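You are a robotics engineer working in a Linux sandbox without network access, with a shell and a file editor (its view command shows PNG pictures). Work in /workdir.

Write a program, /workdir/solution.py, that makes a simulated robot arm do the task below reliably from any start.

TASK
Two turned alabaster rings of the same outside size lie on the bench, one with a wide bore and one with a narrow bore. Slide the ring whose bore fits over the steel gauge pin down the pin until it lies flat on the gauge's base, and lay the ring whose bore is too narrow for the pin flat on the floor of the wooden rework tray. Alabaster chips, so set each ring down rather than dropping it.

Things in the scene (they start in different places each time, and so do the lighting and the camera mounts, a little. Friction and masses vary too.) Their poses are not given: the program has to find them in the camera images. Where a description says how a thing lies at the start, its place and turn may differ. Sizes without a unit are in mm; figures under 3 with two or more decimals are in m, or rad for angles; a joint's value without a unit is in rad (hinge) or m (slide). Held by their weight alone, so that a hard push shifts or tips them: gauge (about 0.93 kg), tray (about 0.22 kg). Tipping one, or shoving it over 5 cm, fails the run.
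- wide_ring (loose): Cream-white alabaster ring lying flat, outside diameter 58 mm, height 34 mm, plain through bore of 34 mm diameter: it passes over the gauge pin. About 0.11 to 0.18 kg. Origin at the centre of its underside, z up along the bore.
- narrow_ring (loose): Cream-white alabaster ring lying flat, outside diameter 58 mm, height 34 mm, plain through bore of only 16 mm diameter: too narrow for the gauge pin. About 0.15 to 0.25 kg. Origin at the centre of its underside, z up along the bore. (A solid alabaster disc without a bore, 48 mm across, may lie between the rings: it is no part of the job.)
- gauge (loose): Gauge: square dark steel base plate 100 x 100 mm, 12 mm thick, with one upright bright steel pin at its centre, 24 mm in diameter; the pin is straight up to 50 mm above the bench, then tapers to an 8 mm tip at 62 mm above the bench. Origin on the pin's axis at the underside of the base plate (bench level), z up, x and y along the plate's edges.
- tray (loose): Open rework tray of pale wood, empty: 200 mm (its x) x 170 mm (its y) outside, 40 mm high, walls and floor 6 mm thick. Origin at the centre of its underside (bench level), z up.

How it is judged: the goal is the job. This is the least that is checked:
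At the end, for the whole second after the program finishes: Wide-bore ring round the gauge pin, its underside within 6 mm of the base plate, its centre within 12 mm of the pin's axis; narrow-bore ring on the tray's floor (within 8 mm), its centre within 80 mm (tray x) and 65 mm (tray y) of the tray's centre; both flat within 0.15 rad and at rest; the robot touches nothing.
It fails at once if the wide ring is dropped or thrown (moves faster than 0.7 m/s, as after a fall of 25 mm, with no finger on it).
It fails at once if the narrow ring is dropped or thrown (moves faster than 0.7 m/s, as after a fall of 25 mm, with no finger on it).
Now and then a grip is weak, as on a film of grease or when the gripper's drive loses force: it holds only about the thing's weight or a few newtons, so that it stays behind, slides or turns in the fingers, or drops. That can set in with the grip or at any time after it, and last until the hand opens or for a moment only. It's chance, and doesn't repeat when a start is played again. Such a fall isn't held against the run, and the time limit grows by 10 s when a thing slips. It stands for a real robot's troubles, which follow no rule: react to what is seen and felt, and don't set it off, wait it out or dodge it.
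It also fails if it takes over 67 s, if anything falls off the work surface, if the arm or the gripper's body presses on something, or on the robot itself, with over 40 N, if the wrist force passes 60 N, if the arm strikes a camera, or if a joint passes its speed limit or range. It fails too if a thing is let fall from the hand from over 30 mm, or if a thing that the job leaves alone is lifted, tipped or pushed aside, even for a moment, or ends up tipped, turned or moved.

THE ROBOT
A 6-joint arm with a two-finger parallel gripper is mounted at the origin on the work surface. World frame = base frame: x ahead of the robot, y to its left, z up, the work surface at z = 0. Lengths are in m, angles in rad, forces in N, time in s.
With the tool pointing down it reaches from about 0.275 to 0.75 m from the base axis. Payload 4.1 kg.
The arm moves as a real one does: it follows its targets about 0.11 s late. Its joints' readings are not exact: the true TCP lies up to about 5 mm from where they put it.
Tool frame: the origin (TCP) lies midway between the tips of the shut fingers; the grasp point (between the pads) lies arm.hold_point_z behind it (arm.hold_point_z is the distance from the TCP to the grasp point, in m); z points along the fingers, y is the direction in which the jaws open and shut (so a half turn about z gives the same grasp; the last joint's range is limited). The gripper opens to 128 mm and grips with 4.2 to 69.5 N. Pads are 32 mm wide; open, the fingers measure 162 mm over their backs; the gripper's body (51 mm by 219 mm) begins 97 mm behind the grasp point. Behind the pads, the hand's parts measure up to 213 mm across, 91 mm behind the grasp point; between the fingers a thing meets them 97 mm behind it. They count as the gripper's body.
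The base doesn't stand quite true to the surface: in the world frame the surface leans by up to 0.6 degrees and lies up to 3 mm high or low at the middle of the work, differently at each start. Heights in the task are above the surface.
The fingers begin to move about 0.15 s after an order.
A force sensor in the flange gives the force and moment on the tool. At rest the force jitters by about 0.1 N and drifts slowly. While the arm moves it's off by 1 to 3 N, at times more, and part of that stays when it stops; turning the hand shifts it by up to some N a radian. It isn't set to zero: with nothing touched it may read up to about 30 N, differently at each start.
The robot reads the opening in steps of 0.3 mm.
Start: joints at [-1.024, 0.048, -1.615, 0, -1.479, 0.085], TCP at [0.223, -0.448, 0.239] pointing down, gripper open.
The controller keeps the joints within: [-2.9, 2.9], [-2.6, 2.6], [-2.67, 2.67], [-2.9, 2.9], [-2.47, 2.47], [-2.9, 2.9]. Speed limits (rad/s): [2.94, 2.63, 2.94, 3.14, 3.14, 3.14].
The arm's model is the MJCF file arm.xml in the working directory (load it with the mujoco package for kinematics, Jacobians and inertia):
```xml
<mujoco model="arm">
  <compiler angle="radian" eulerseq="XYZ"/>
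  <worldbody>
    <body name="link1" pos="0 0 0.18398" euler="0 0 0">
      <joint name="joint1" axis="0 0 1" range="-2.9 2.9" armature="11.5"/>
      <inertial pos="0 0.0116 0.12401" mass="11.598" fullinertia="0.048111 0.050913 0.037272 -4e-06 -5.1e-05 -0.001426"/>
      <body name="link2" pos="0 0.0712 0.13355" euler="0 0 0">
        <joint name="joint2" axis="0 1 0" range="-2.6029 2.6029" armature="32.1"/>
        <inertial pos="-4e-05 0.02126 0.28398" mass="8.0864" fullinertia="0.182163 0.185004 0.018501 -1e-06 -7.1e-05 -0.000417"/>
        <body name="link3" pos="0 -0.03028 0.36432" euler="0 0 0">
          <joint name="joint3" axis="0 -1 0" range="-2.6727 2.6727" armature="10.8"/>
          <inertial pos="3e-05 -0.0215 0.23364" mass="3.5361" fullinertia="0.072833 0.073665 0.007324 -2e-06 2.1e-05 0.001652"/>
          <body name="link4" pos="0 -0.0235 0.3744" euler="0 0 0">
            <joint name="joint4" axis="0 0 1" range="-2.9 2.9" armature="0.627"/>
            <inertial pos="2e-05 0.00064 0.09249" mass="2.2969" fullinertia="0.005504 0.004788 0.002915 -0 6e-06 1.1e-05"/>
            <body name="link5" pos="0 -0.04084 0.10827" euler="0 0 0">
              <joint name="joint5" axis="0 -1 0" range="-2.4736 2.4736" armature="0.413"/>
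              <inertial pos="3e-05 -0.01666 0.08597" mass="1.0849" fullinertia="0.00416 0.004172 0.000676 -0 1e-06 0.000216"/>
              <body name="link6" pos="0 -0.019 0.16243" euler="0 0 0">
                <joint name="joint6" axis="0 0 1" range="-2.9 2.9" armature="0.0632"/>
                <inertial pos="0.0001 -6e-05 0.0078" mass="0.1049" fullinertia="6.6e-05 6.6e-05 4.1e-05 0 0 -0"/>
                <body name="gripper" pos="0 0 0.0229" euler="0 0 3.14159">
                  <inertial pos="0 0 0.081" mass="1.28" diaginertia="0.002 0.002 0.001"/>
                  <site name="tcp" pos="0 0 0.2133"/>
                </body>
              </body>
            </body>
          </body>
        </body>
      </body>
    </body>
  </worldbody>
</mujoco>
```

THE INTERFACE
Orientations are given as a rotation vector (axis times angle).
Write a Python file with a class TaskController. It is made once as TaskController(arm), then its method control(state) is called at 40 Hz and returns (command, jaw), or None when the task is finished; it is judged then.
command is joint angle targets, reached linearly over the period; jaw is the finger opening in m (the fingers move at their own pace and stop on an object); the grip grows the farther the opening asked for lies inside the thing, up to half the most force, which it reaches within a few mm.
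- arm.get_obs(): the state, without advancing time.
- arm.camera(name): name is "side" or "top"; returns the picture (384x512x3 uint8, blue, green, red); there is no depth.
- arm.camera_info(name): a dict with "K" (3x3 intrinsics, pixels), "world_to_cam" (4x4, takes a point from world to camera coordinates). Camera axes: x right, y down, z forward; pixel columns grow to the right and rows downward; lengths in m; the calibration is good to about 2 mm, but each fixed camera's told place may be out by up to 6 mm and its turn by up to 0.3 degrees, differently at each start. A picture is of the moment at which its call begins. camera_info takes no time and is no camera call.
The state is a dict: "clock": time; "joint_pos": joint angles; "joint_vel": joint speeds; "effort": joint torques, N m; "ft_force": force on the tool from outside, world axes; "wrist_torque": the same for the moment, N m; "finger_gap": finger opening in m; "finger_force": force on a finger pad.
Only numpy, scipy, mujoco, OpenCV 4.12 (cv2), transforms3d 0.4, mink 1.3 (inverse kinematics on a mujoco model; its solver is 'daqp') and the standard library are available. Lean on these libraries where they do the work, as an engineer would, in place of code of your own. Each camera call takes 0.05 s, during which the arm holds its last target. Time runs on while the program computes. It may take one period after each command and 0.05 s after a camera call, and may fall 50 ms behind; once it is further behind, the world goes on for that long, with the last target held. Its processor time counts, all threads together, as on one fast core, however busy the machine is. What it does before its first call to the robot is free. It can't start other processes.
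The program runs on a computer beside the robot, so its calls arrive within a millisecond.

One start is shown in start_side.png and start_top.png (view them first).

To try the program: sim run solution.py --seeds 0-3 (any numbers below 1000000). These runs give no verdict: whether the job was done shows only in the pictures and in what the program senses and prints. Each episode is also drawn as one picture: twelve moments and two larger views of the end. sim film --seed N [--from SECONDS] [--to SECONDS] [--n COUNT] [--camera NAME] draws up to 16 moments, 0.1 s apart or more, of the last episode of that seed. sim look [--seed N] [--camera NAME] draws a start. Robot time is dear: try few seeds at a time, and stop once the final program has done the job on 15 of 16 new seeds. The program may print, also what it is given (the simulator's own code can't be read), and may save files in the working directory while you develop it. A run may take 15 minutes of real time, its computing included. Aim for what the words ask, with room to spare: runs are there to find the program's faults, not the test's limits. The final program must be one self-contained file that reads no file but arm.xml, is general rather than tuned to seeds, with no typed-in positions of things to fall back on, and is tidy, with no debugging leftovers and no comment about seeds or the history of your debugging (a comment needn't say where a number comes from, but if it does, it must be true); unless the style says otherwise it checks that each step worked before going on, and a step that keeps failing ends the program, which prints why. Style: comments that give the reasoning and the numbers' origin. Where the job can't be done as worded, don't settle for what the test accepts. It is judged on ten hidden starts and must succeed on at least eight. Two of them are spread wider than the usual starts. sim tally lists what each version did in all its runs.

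View /workdir/start_side.png

View /workdir/start_top.png

```bash
cd /workdir; ls -la; cat arm.xml; sim --help; nproc; python -V
```

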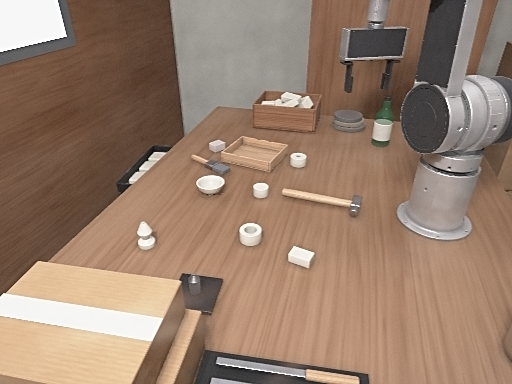

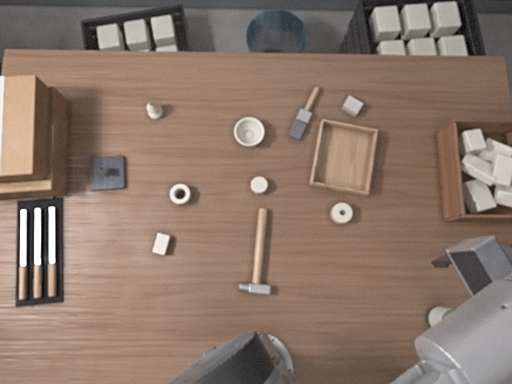

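```text
total 548
drwxr-xr-x  3 agent agent   4096 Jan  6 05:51 .
drwxr-xr-x 23 root  root    4096 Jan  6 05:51 ..
-rw-r--r--  1 agent agent   2093 Jan  1  1970 arm.xml
drwxr-xr-x  2 agent agent   4096 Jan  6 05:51 pics
-rw-r--r--  1 agent agent 268599 Jan  1  1970 start_side.png
-rw-r--r--  1 agent agent 272756 Jan  1  1970 start_top.png
<mujoco model="arm">
  <compiler angle="radian" eulerseq="XYZ"/>
  <worldbody>
    <body name="link1" pos="0 0 0.18398" euler="0 0 0">
      <joint name="joint1" axis="0 0 1" range="-2.9 2.9" armature="11.5"/>
      <inertial pos="0 0.0116 0.12401" mass="11.598" fullinertia="0.048111 0.050913 0.037272 -4e-06 -5.1e-05 -0.001426"/>
      <body name="link2" pos="0 0.0712 0.13355" euler="0 0 0">
        <joint name="joint2" axis="0 1 0" range="-2.6029 2.6029" armature="32.1"/>
        <inertial pos="-4e-05 0.02126 0.28398" mass="8.0864" fullinertia="0.182163 0.185004 0.018501 -1e-06 -7.1e-05 -0.000417"/>
        <body name="link3" pos="0 -0.03028 0.36432" euler="0 0 0">
          <joint name="joint3" axis="0 -1 0" range="-2.6727 2.6727" armature="10.8"/>
          <inertial pos="3e-05 -0.0215 0.23364" mass="3.5361" fullinertia="0.072833 0.073665 0.007324 -2e-06 2.1e-05 0.001652"/>
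          <body name="link4" pos="0 -0.0235 0.3744" euler="0 0 0">
            <joint name="joint4" axis="0 0 1" range="-2.9 2.9" armature="0.627"/>
            <inertial pos="2e-05 0.00064 0.09249" mass="2.2969" fullinertia="0.005504 0.004788 0.002915 -0 6e-06 1.1e-05"/>
            <body name="link5" pos="0 -0.04084 0.10827" euler="0 0 0">
              <joint name="joint5" axis="0 -1 0" range="-2.4736 2.4736" armature="0.413"/>
              <inertial pos="3e-05 -0.01666 0.08597" mass="1.0849" fullinertia="0.00416 0.004172 0.000676 -0 1e-06 0.000216"/>
              <body name="link6" pos="0 -0.019 0.16243" euler="0 0 0">
                <joint name="joint6" axis="0 0 1" range="-2.9 2.9" armature="0.0632"/>
                <inertial pos="0.0001 -6e-05 0.0078" mass="0.1049" fullinertia="6.6e-05 6.6e-05 4.1e-05 0 0 -0"/>
                <body name="gripper" pos="0 0 0.0229" euler="0 0 3.14159">
                  <inertial pos="0 0 0.081" mass="1.28" diaginertia="0.002 0.002 0.001"/>
                  <site name="tcp" pos="0 0 0.2133"/>
                </body>
              </body>
            </body>
          </body>
        </body>
      </body>
    </body>
  </worldbody>
</mujoco>usage: sim [-h] {run,look,film,tally} ...

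positional arguments:
  {run,look,film,tally}

options:
  -h, --help            show this help message and exit
4
Python 3.13.15
```

```bash
cd /workdir; sim run --help; sim look --help; sim film --help; sim tally --help; ls pics; sim look --seed 1; ls pics
```

```text
usage: sim run [-h] [--seeds SEEDS] [--film] program

positional arguments:
  program

options:
  -h, --help     show this help message and exit
  --seeds SEEDS
  --film
usage: sim look [-h] [--seed SEED] [--camera CAMERA]

options:
  -h, --help       show this help message and exit
  --seed SEED
  --camera CAMERA
usage: sim film [-h] [--seed SEED] [--from START] [--to STOP] [--n N]
                [--camera CAMERA]

options:
  -h, --help       show this help message and exit
  --seed SEED
  --from START
  --to STOP
  --n N
  --camera CAMERA
usage: sim tally [-h] [program]

positional arguments:
  program

options:
  -h, --help  show this help message and exit
picture: /workdir/pics/look_1.png
look_1.png
```

```bash
cd /workdir; for s in 2 3 4 5; do sim look --seed $s; done; python -c "
import cv2
print(cv2.imread('pics/look_1.png').shape)"
```

View /workdir/pics/look_1.png

```text
picture: /workdir/pics/look_2.png
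picture: /workdir/pics/look_3.png
picture: /workdir/pics/look_4.png
picture: /workdir/pics/look_5.png
(384, 512, 3)
```

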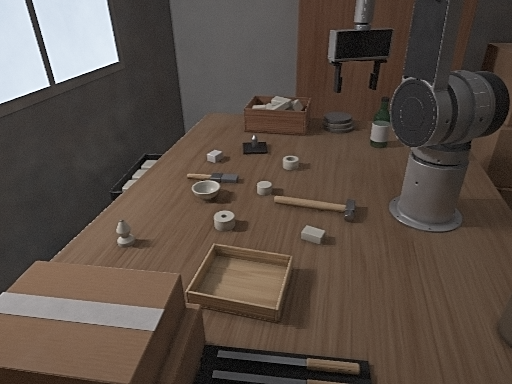

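```bash
cd /workdir; mkdir -p looks; for s in $(seq 0 23); do for c in top side; do p=$(sim look --seed $s --camera $c | awk '{print $2}'); cp $p looks/${c}_$s.png; done; done; python -c "
import cv2,numpy as np
for c in ['top','side']:
  for k in range(2):
    ims=[cv2.imread(f'looks/{c}_{s}.png') for s in range(12*k,12*k+12)]
    cv2.imwrite(f'looks/m_{c}_{k}.png',np.vstack([np.hstack(ims[i*3:i*3+3]) for i in range(4)]))
"; ls pics | head
```

View /workdir/looks/m_top_0.png

View /workdir/looks/m_side_0.png

```text
look_1.png
look_10.png
look_11.png
look_12.png
look_13.png
look_14.png
look_15.png
look_16.png
look_17.png
look_18.png
```

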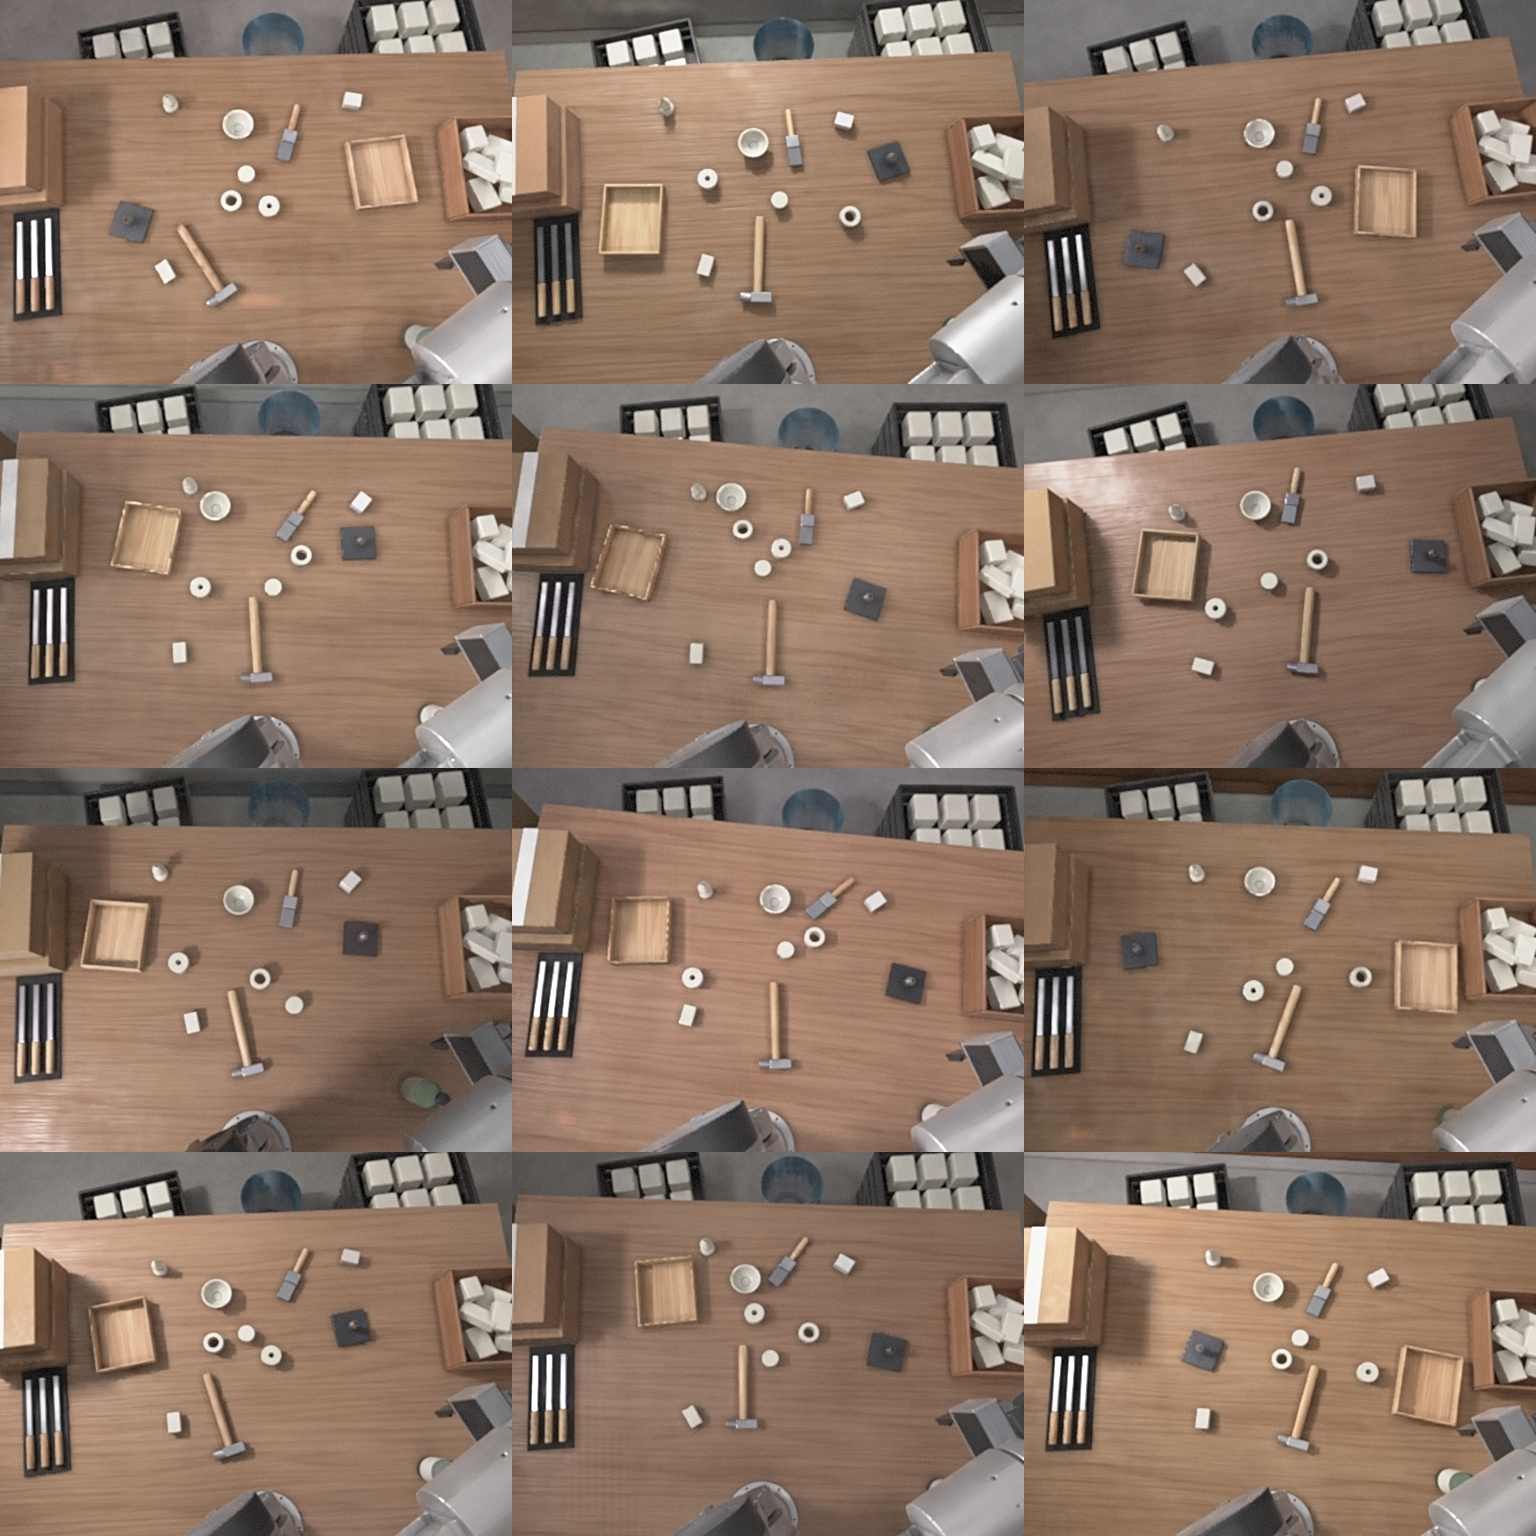

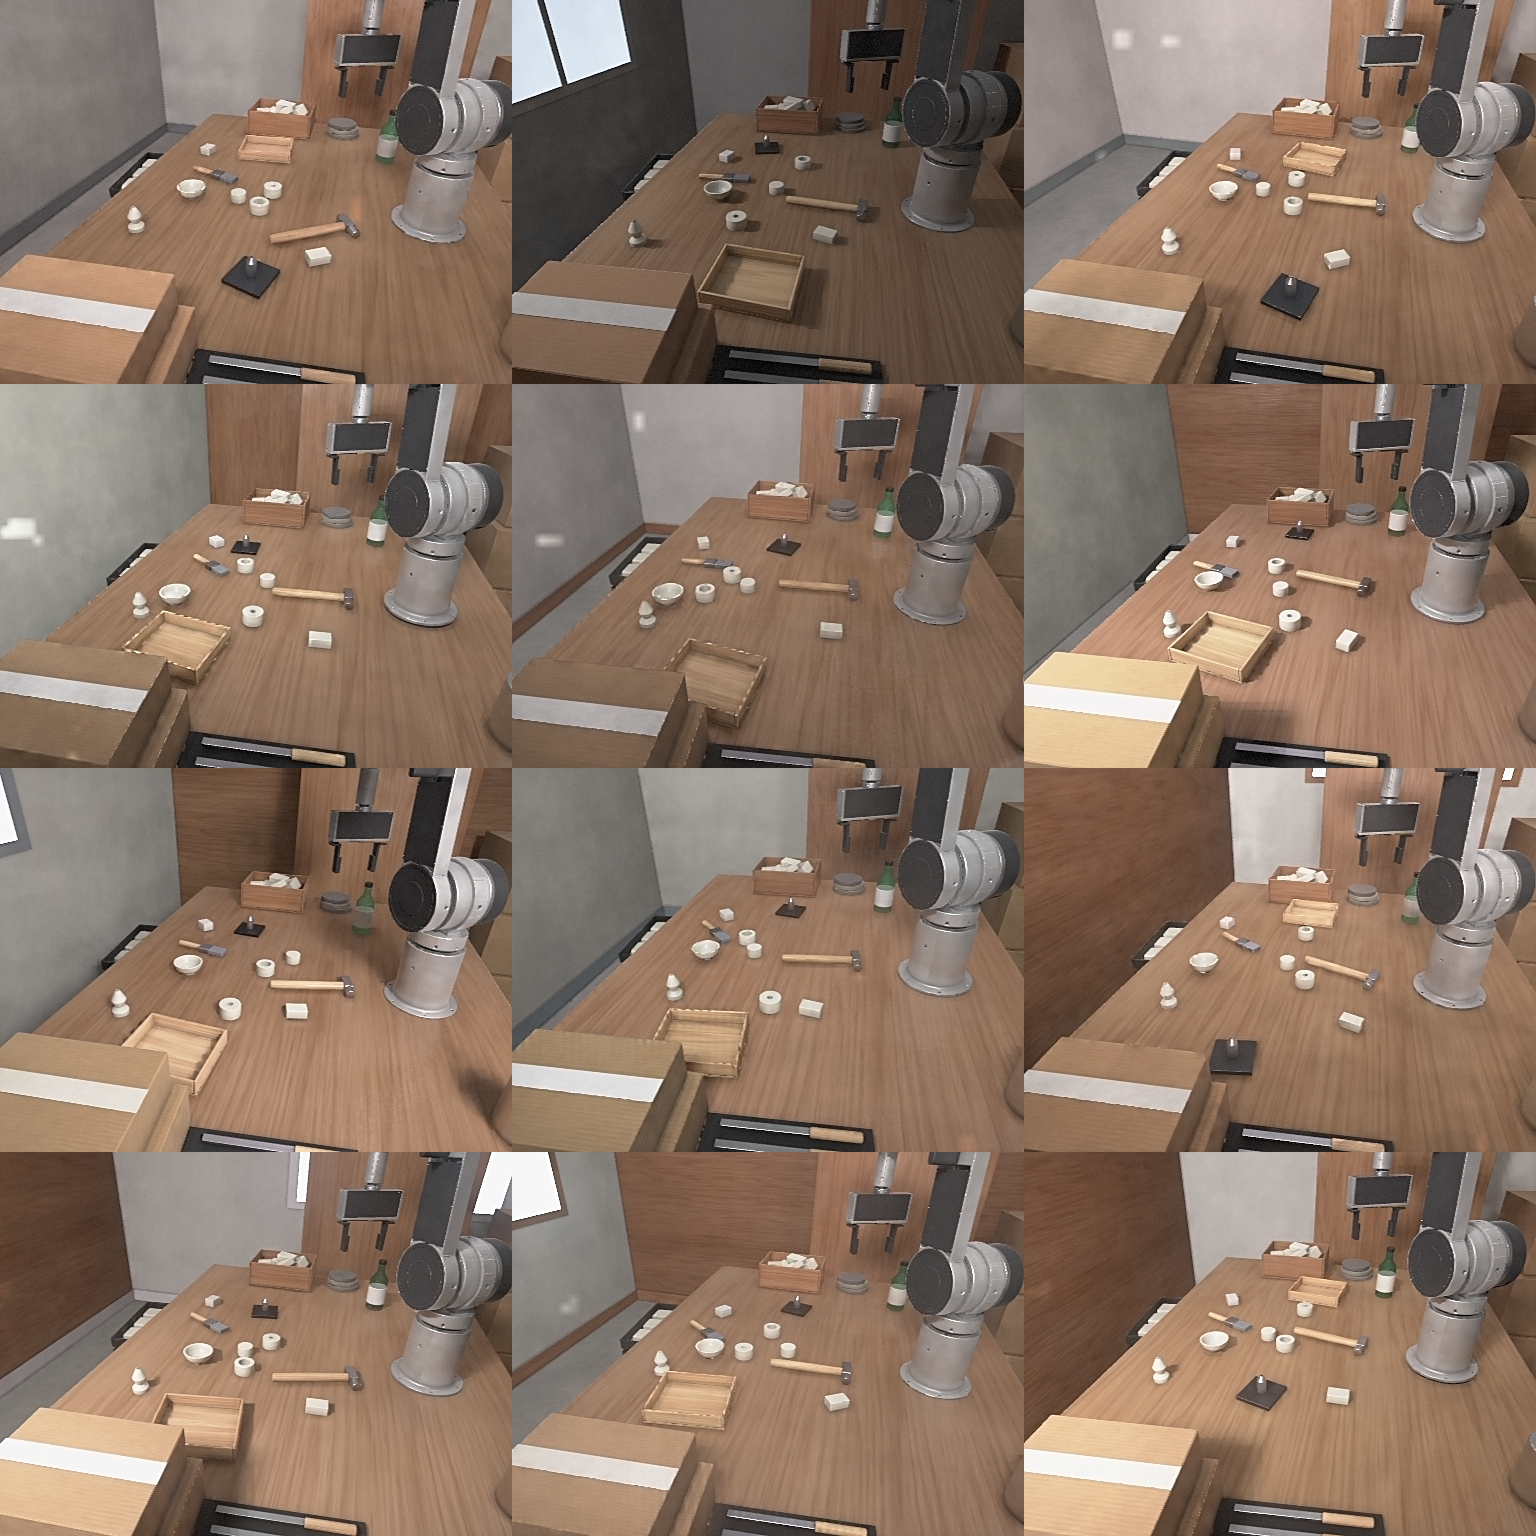

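```bash
cd /workdir; mkdir -p data; cat > grab.py <<'E'
import numpy as np, os, pickle, time
class TaskController:
    def __init__(s, arm):
        s.arm=arm
    def control(s, st):
        a=s.arm
        d={'st':st,'hp':a.hold_point_z}
        for c in ('top','side'):
            d[c]=[a.camera(c) for _ in range(3)]; d[c+'_i']=a.camera_info(c)
        n=len(os.listdir('data'))
        pickle.dump(d,open(f'data/g{n:03d}.pkl','wb'))
        if n<2: print(st,d['hp'],d['top_i'],d['side_i'],dir(a))
        return None
E
time sim run grab.py --seeds 0-3; ls data
```

View /workdir/looks/m_top_1.png

```text
seed 0: ran (1.6 s)
  peaks (forces smoothed over 0.04 s; joint_speed as a share of its limit): {'wrist_N': 0.04, 'joint_speed': 0.0}
seed 1: ran (1.6 s)
  peaks (forces smoothed over 0.04 s; joint_speed as a share of its limit): {'wrist_N': 0.04, 'joint_speed': 0.0}
  printed:
    {'clock': 0.0, 'joint_pos': array([-1.02410295e+00,  4.81895075e-02, -1.61560775e+00,  7.46131747e-05,
           -1.47894117e+00,  8.49020743e-02]), 'joint_vel': array([-2.11379755e-04,  2.87689406e-04, -1.48369705e-03, -5.28078049e-05,
            1.86071074e-03,  1.34753854e-03]), 'effort': array([  0.28234474, -36.637421  ,  30.3269173 ,  -1.41402596,
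             0.10303354,   0.06291872]), 'ft_force': array([ 0.70897229, -5.97299559, -2.5210717 ]), 'wrist_torque': array([ 0.01580426,  0.0075276 , -0.00442436]), 'finger_force': 0.0, 'finger_gap': 0.128512} 0.0115 {'K': array([[401.77818951,   0.        , 252.7988539 ],
           [  0.        , 401.77818951, 189.84401446],
           [  0.        ,   0.        ,   1.        ]]), 'world_to_cam': array([[-4.04966378e-02, -9.99142550e-01, -8.61317436e-03,
             4.37692575e-02],
           [-9.78107299e-01,  4.14021376e-02, -2.03941104e-01,
             5.05462728e-01],
           [ 2.04122838e-01,  1.65679701e-04, -9.78945269e-01,
             1.09638308e+00],
           [ 0.00000000e+00,  0.00000000e+00,  0.00000000e+00,
             1.00000000e+00]])} {'K': array([[369.01771582,   0.        , 252.8313068 ],
           [  0.        , 369.01771582, 188.46504652],
           [  0.        ,   0.        ,   1.        ]]), 'world_to_cam': array([[-0.97348867, -0.2284716 , -0.01097917,  0.50310557],
           [-0.10366794,  0.48348492, -0.86919232,  0.07224106],
           [ 0.20389402, -0.84501068, -0.49435227,  1.08651261],
           [ 0.        ,  0.        ,  0.        ,  1.        ]])} ['Unreachable', '__class__', '__delattr__', '__dict__', '__dir__', '__doc__', '__eq__', '__format__', '__ge__', '__getattribute__', '__getstate__', '__gt__', '__hash__', '__init__', '__init_subclass__', '__le__', '__lt__', '__module__', '__ne__', '__new__', '__reduce__', '__reduce_ex__', '__repr__', '__setattr__', '__sizeof__', '__str__', '__subclasshook__', '__weakref__', 'camera', 'camera_info', 'get_obs', 'hold_point_z']
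seed 2: ran (1.6 s)
  peaks (forces smoothed over 0.04 s; joint_speed as a share of its limit): {'wrist_N': 0.03, 'joint_speed': 0.0}
seed 3: ran (1.6 s)
  peaks (forces smoothed over 0.04 s; joint_speed as a share of its limit): {'wrist_N': 0.04, 'joint_speed': 0.0}
  printed:
    {'clock': 0.0, 'joint_pos': array([-1.02409261e+00,  4.81913409e-02, -1.61451172e+00,  8.57493635e-05,
           -1.47893671e+00,  8.48999092e-02]), 'joint_vel': array([-0.00064198,  0.00071618,  0.00046017,  0.00069256, -0.00058362,
           -0.00080259]), 'effort': array([-2.97004587e-01, -3.71108204e+01,  3.21030607e+01, -1.42775499e+00,
            3.90917498e-02, -9.66305896e-03]), 'ft_force': array([2.87856386, 0.26651448, 0.81199074]), 'wrist_torque': array([-0.00726221, -0.03791748,  0.0266808 ]), 'finger_force': 0.0, 'finger_gap': 0.128512} 0.0115 {'K': array([[401.77818951,   0.        , 252.7988539 ],
           [  0.        , 401.77818951, 189.84401446],
           [  0.        ,   0.        ,   1.        ]]), 'world_to_cam': array([[ 0.02313495, -0.99969378, -0.00878168,  0.02269726],
           [-0.98195684, -0.02107365, -0.18792727,  0.49192291],
           [ 0.18768466,  0.01297091, -0.98214369,  1.10360623],
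           [ 0.        ,  0.        ,  0.        ,  1.        ]])} {'K': array([[369.01771582,   0.        , 252.8313068 ],
           [  0.        , 369.01771582, 188.46504652],
           [  0.        ,   0.        ,   1.        ]]), 'world_to_cam': array([[-0.96940163, -0.24547746, -0.00114175,  0.48488555],
           [-0.11230624,  0.44762861, -0.88713919,  0.09932024],
           [ 0.21828376, -0.85986594, -0.46150055,  1.08279813],
           [ 0.        ,  0.        ,  0.        ,  1.        ]])} ['Unreachable', '__class__', '__delattr__', '__dict__', '__dir__', '__doc__', '__eq__', '__format__', '__ge__', '__getattribute__', '__getstate__', '__gt__', '__hash__', '__init__', '__init_subclass__', '__le__', '__lt__', '__module__', '__ne__', '__new__', '__reduce__', '__reduce_ex__', '__repr__', '__setattr__', '__sizeof__', '__str__', '__subclasshook__', '__weakref__', 'camera', 'camera_info', 'get_obs', 'hold_point_z']
4 run
g000.pkl
g001.pkl
g002.pkl
g003.pkl

real	0m9.597s
user	0m0.077s
sys	0m0.016s
```

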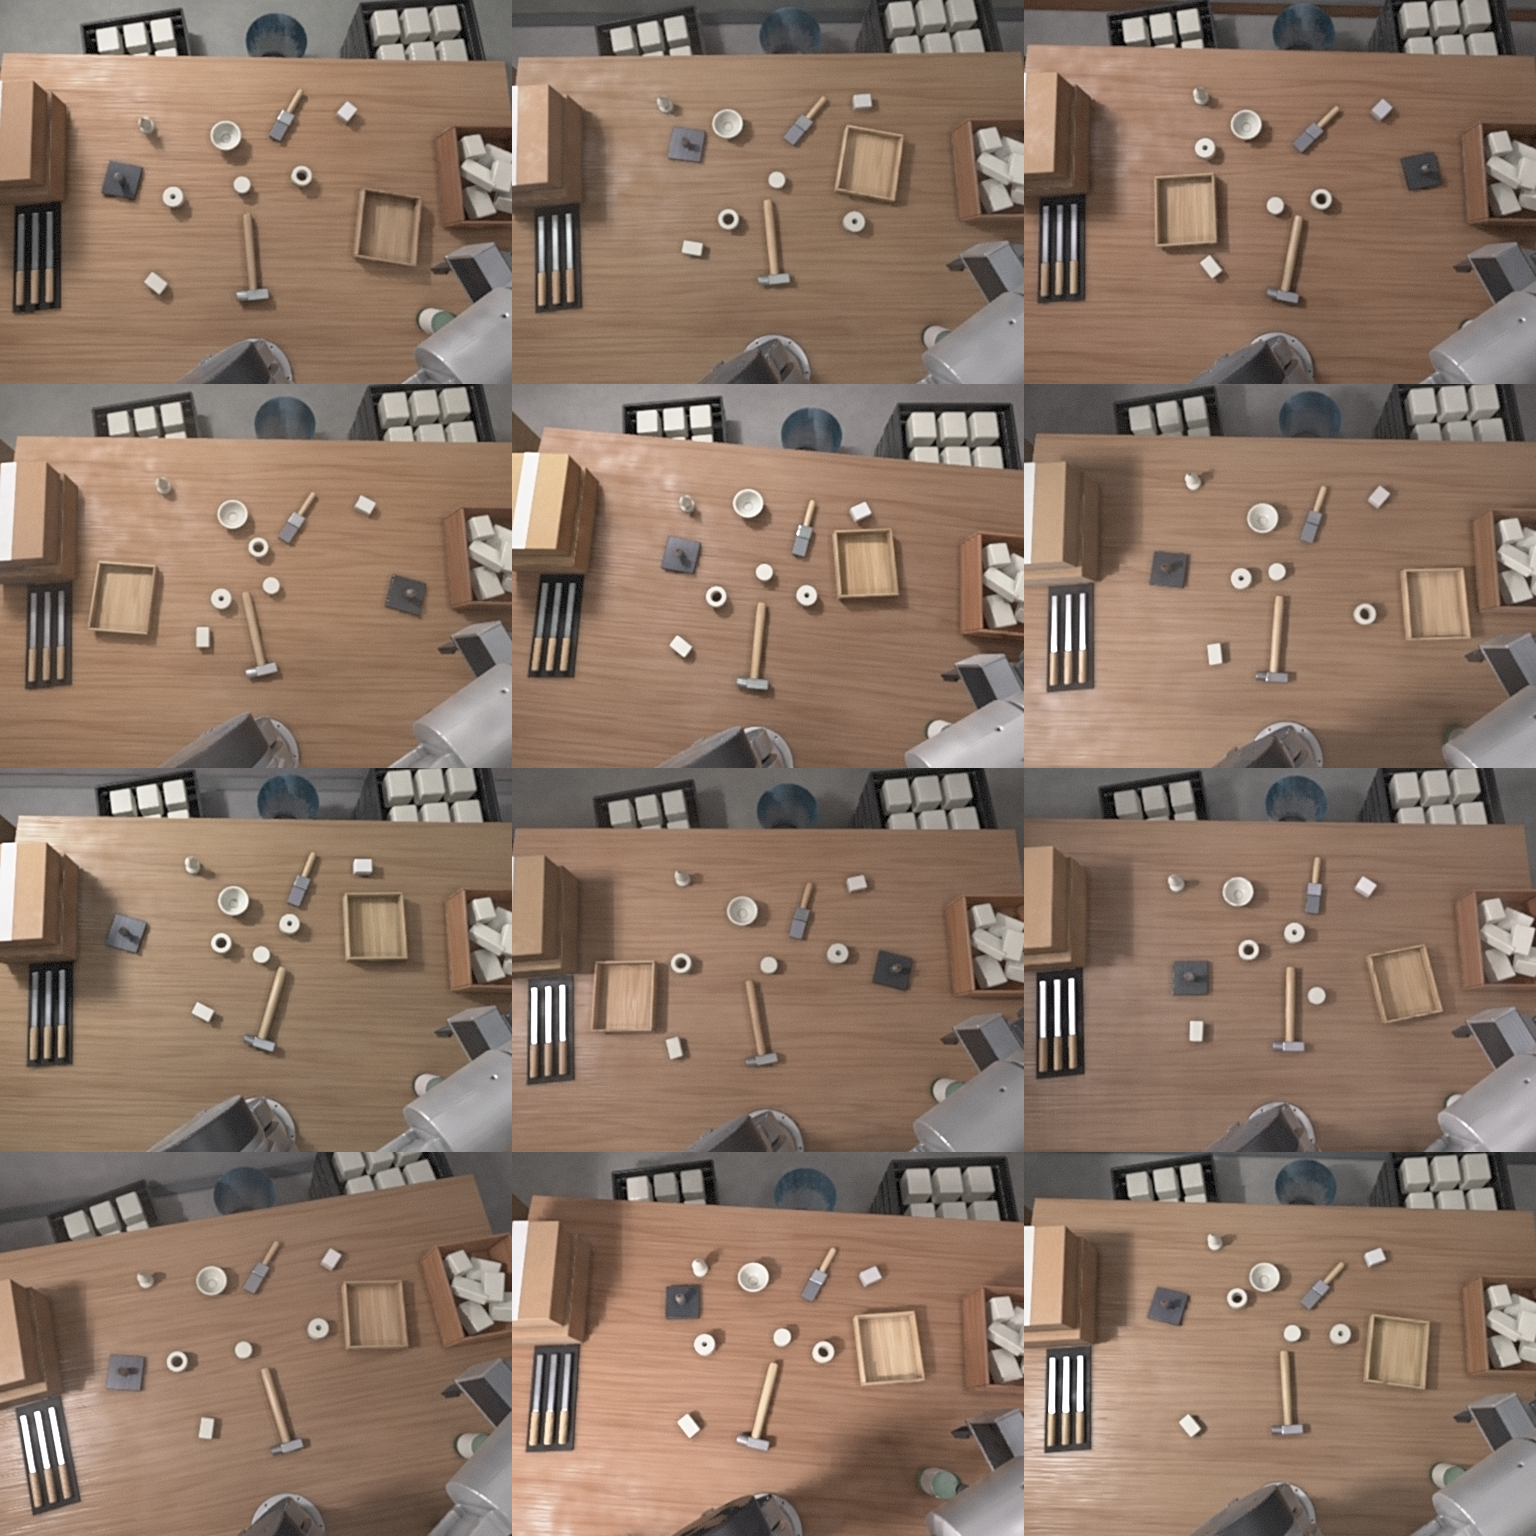

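```bash
cd /workdir; rm data/*; cat > grab.py <<'E'
import numpy as np, pickle
class TaskController:
    def __init__(s, arm):
        s.arm=arm
    def control(s, st):
        a=s.arm
        d={'st':st}
        for c in ('top','side'):
            d[c]=[a.camera(c) for _ in range(3)]; d[c+'_i']=a.camera_info(c)
        pickle.dump(d,open('data/tmp.pkl','wb'))
        return None
E
for s in $(seq 0 35); do sim run grab.py --seeds $s >/dev/null; mv data/tmp.pkl data/s$s.pkl; done
python -c "
import pickle,cv2,numpy as np
for s in range(0,36,5):
  d=pickle.load(open(f'data/s{s}.pkl','rb'))
  print([np.linalg.inv(d[c+'_i']['world_to_cam'])[:3,3].round(3) for c in ('top','side')], np.std(d['top'][0].astype(float)-d['top'][1]))
d=pickle.load(open('data/s0.pkl','rb'))
a=np.mean(d['top'],0).astype(np.uint8)
cv2.imwrite('z.png',cv2.resize(a[90:260,100:430],None,fx=4.5,fy=4.5,interpolation=cv2.INTER_CUBIC))
"
```

View /workdir/z.png

```text
[array([0.28 , 0.005, 1.157]), array([0.271, 0.98 , 0.598])] 3.356097246493028
[array([0.273, 0.024, 1.165]), array([0.254, 0.989, 0.617])] 3.6727206285002776
[array([0.308, 0.008, 1.188]), array([0.293, 1.   , 0.635])] 3.5984838543451434
[array([0.268, 0.017, 1.177]), array([0.265, 0.99 , 0.624])] 3.398087980482278
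[array([0.288, 0.046, 1.181]), array([0.256, 0.977, 0.594])] 3.59104392537453
[array([0.279, 0.01 , 1.185]), array([0.279, 0.986, 0.626])] 3.3893429737954555
[array([0.268, 0.009, 1.152]), array([0.284, 1.001, 0.589])] 3.5028022921410904
[array([0.291, 0.007, 1.157]), array([0.274, 0.979, 0.613])] 3.352947664167288
```

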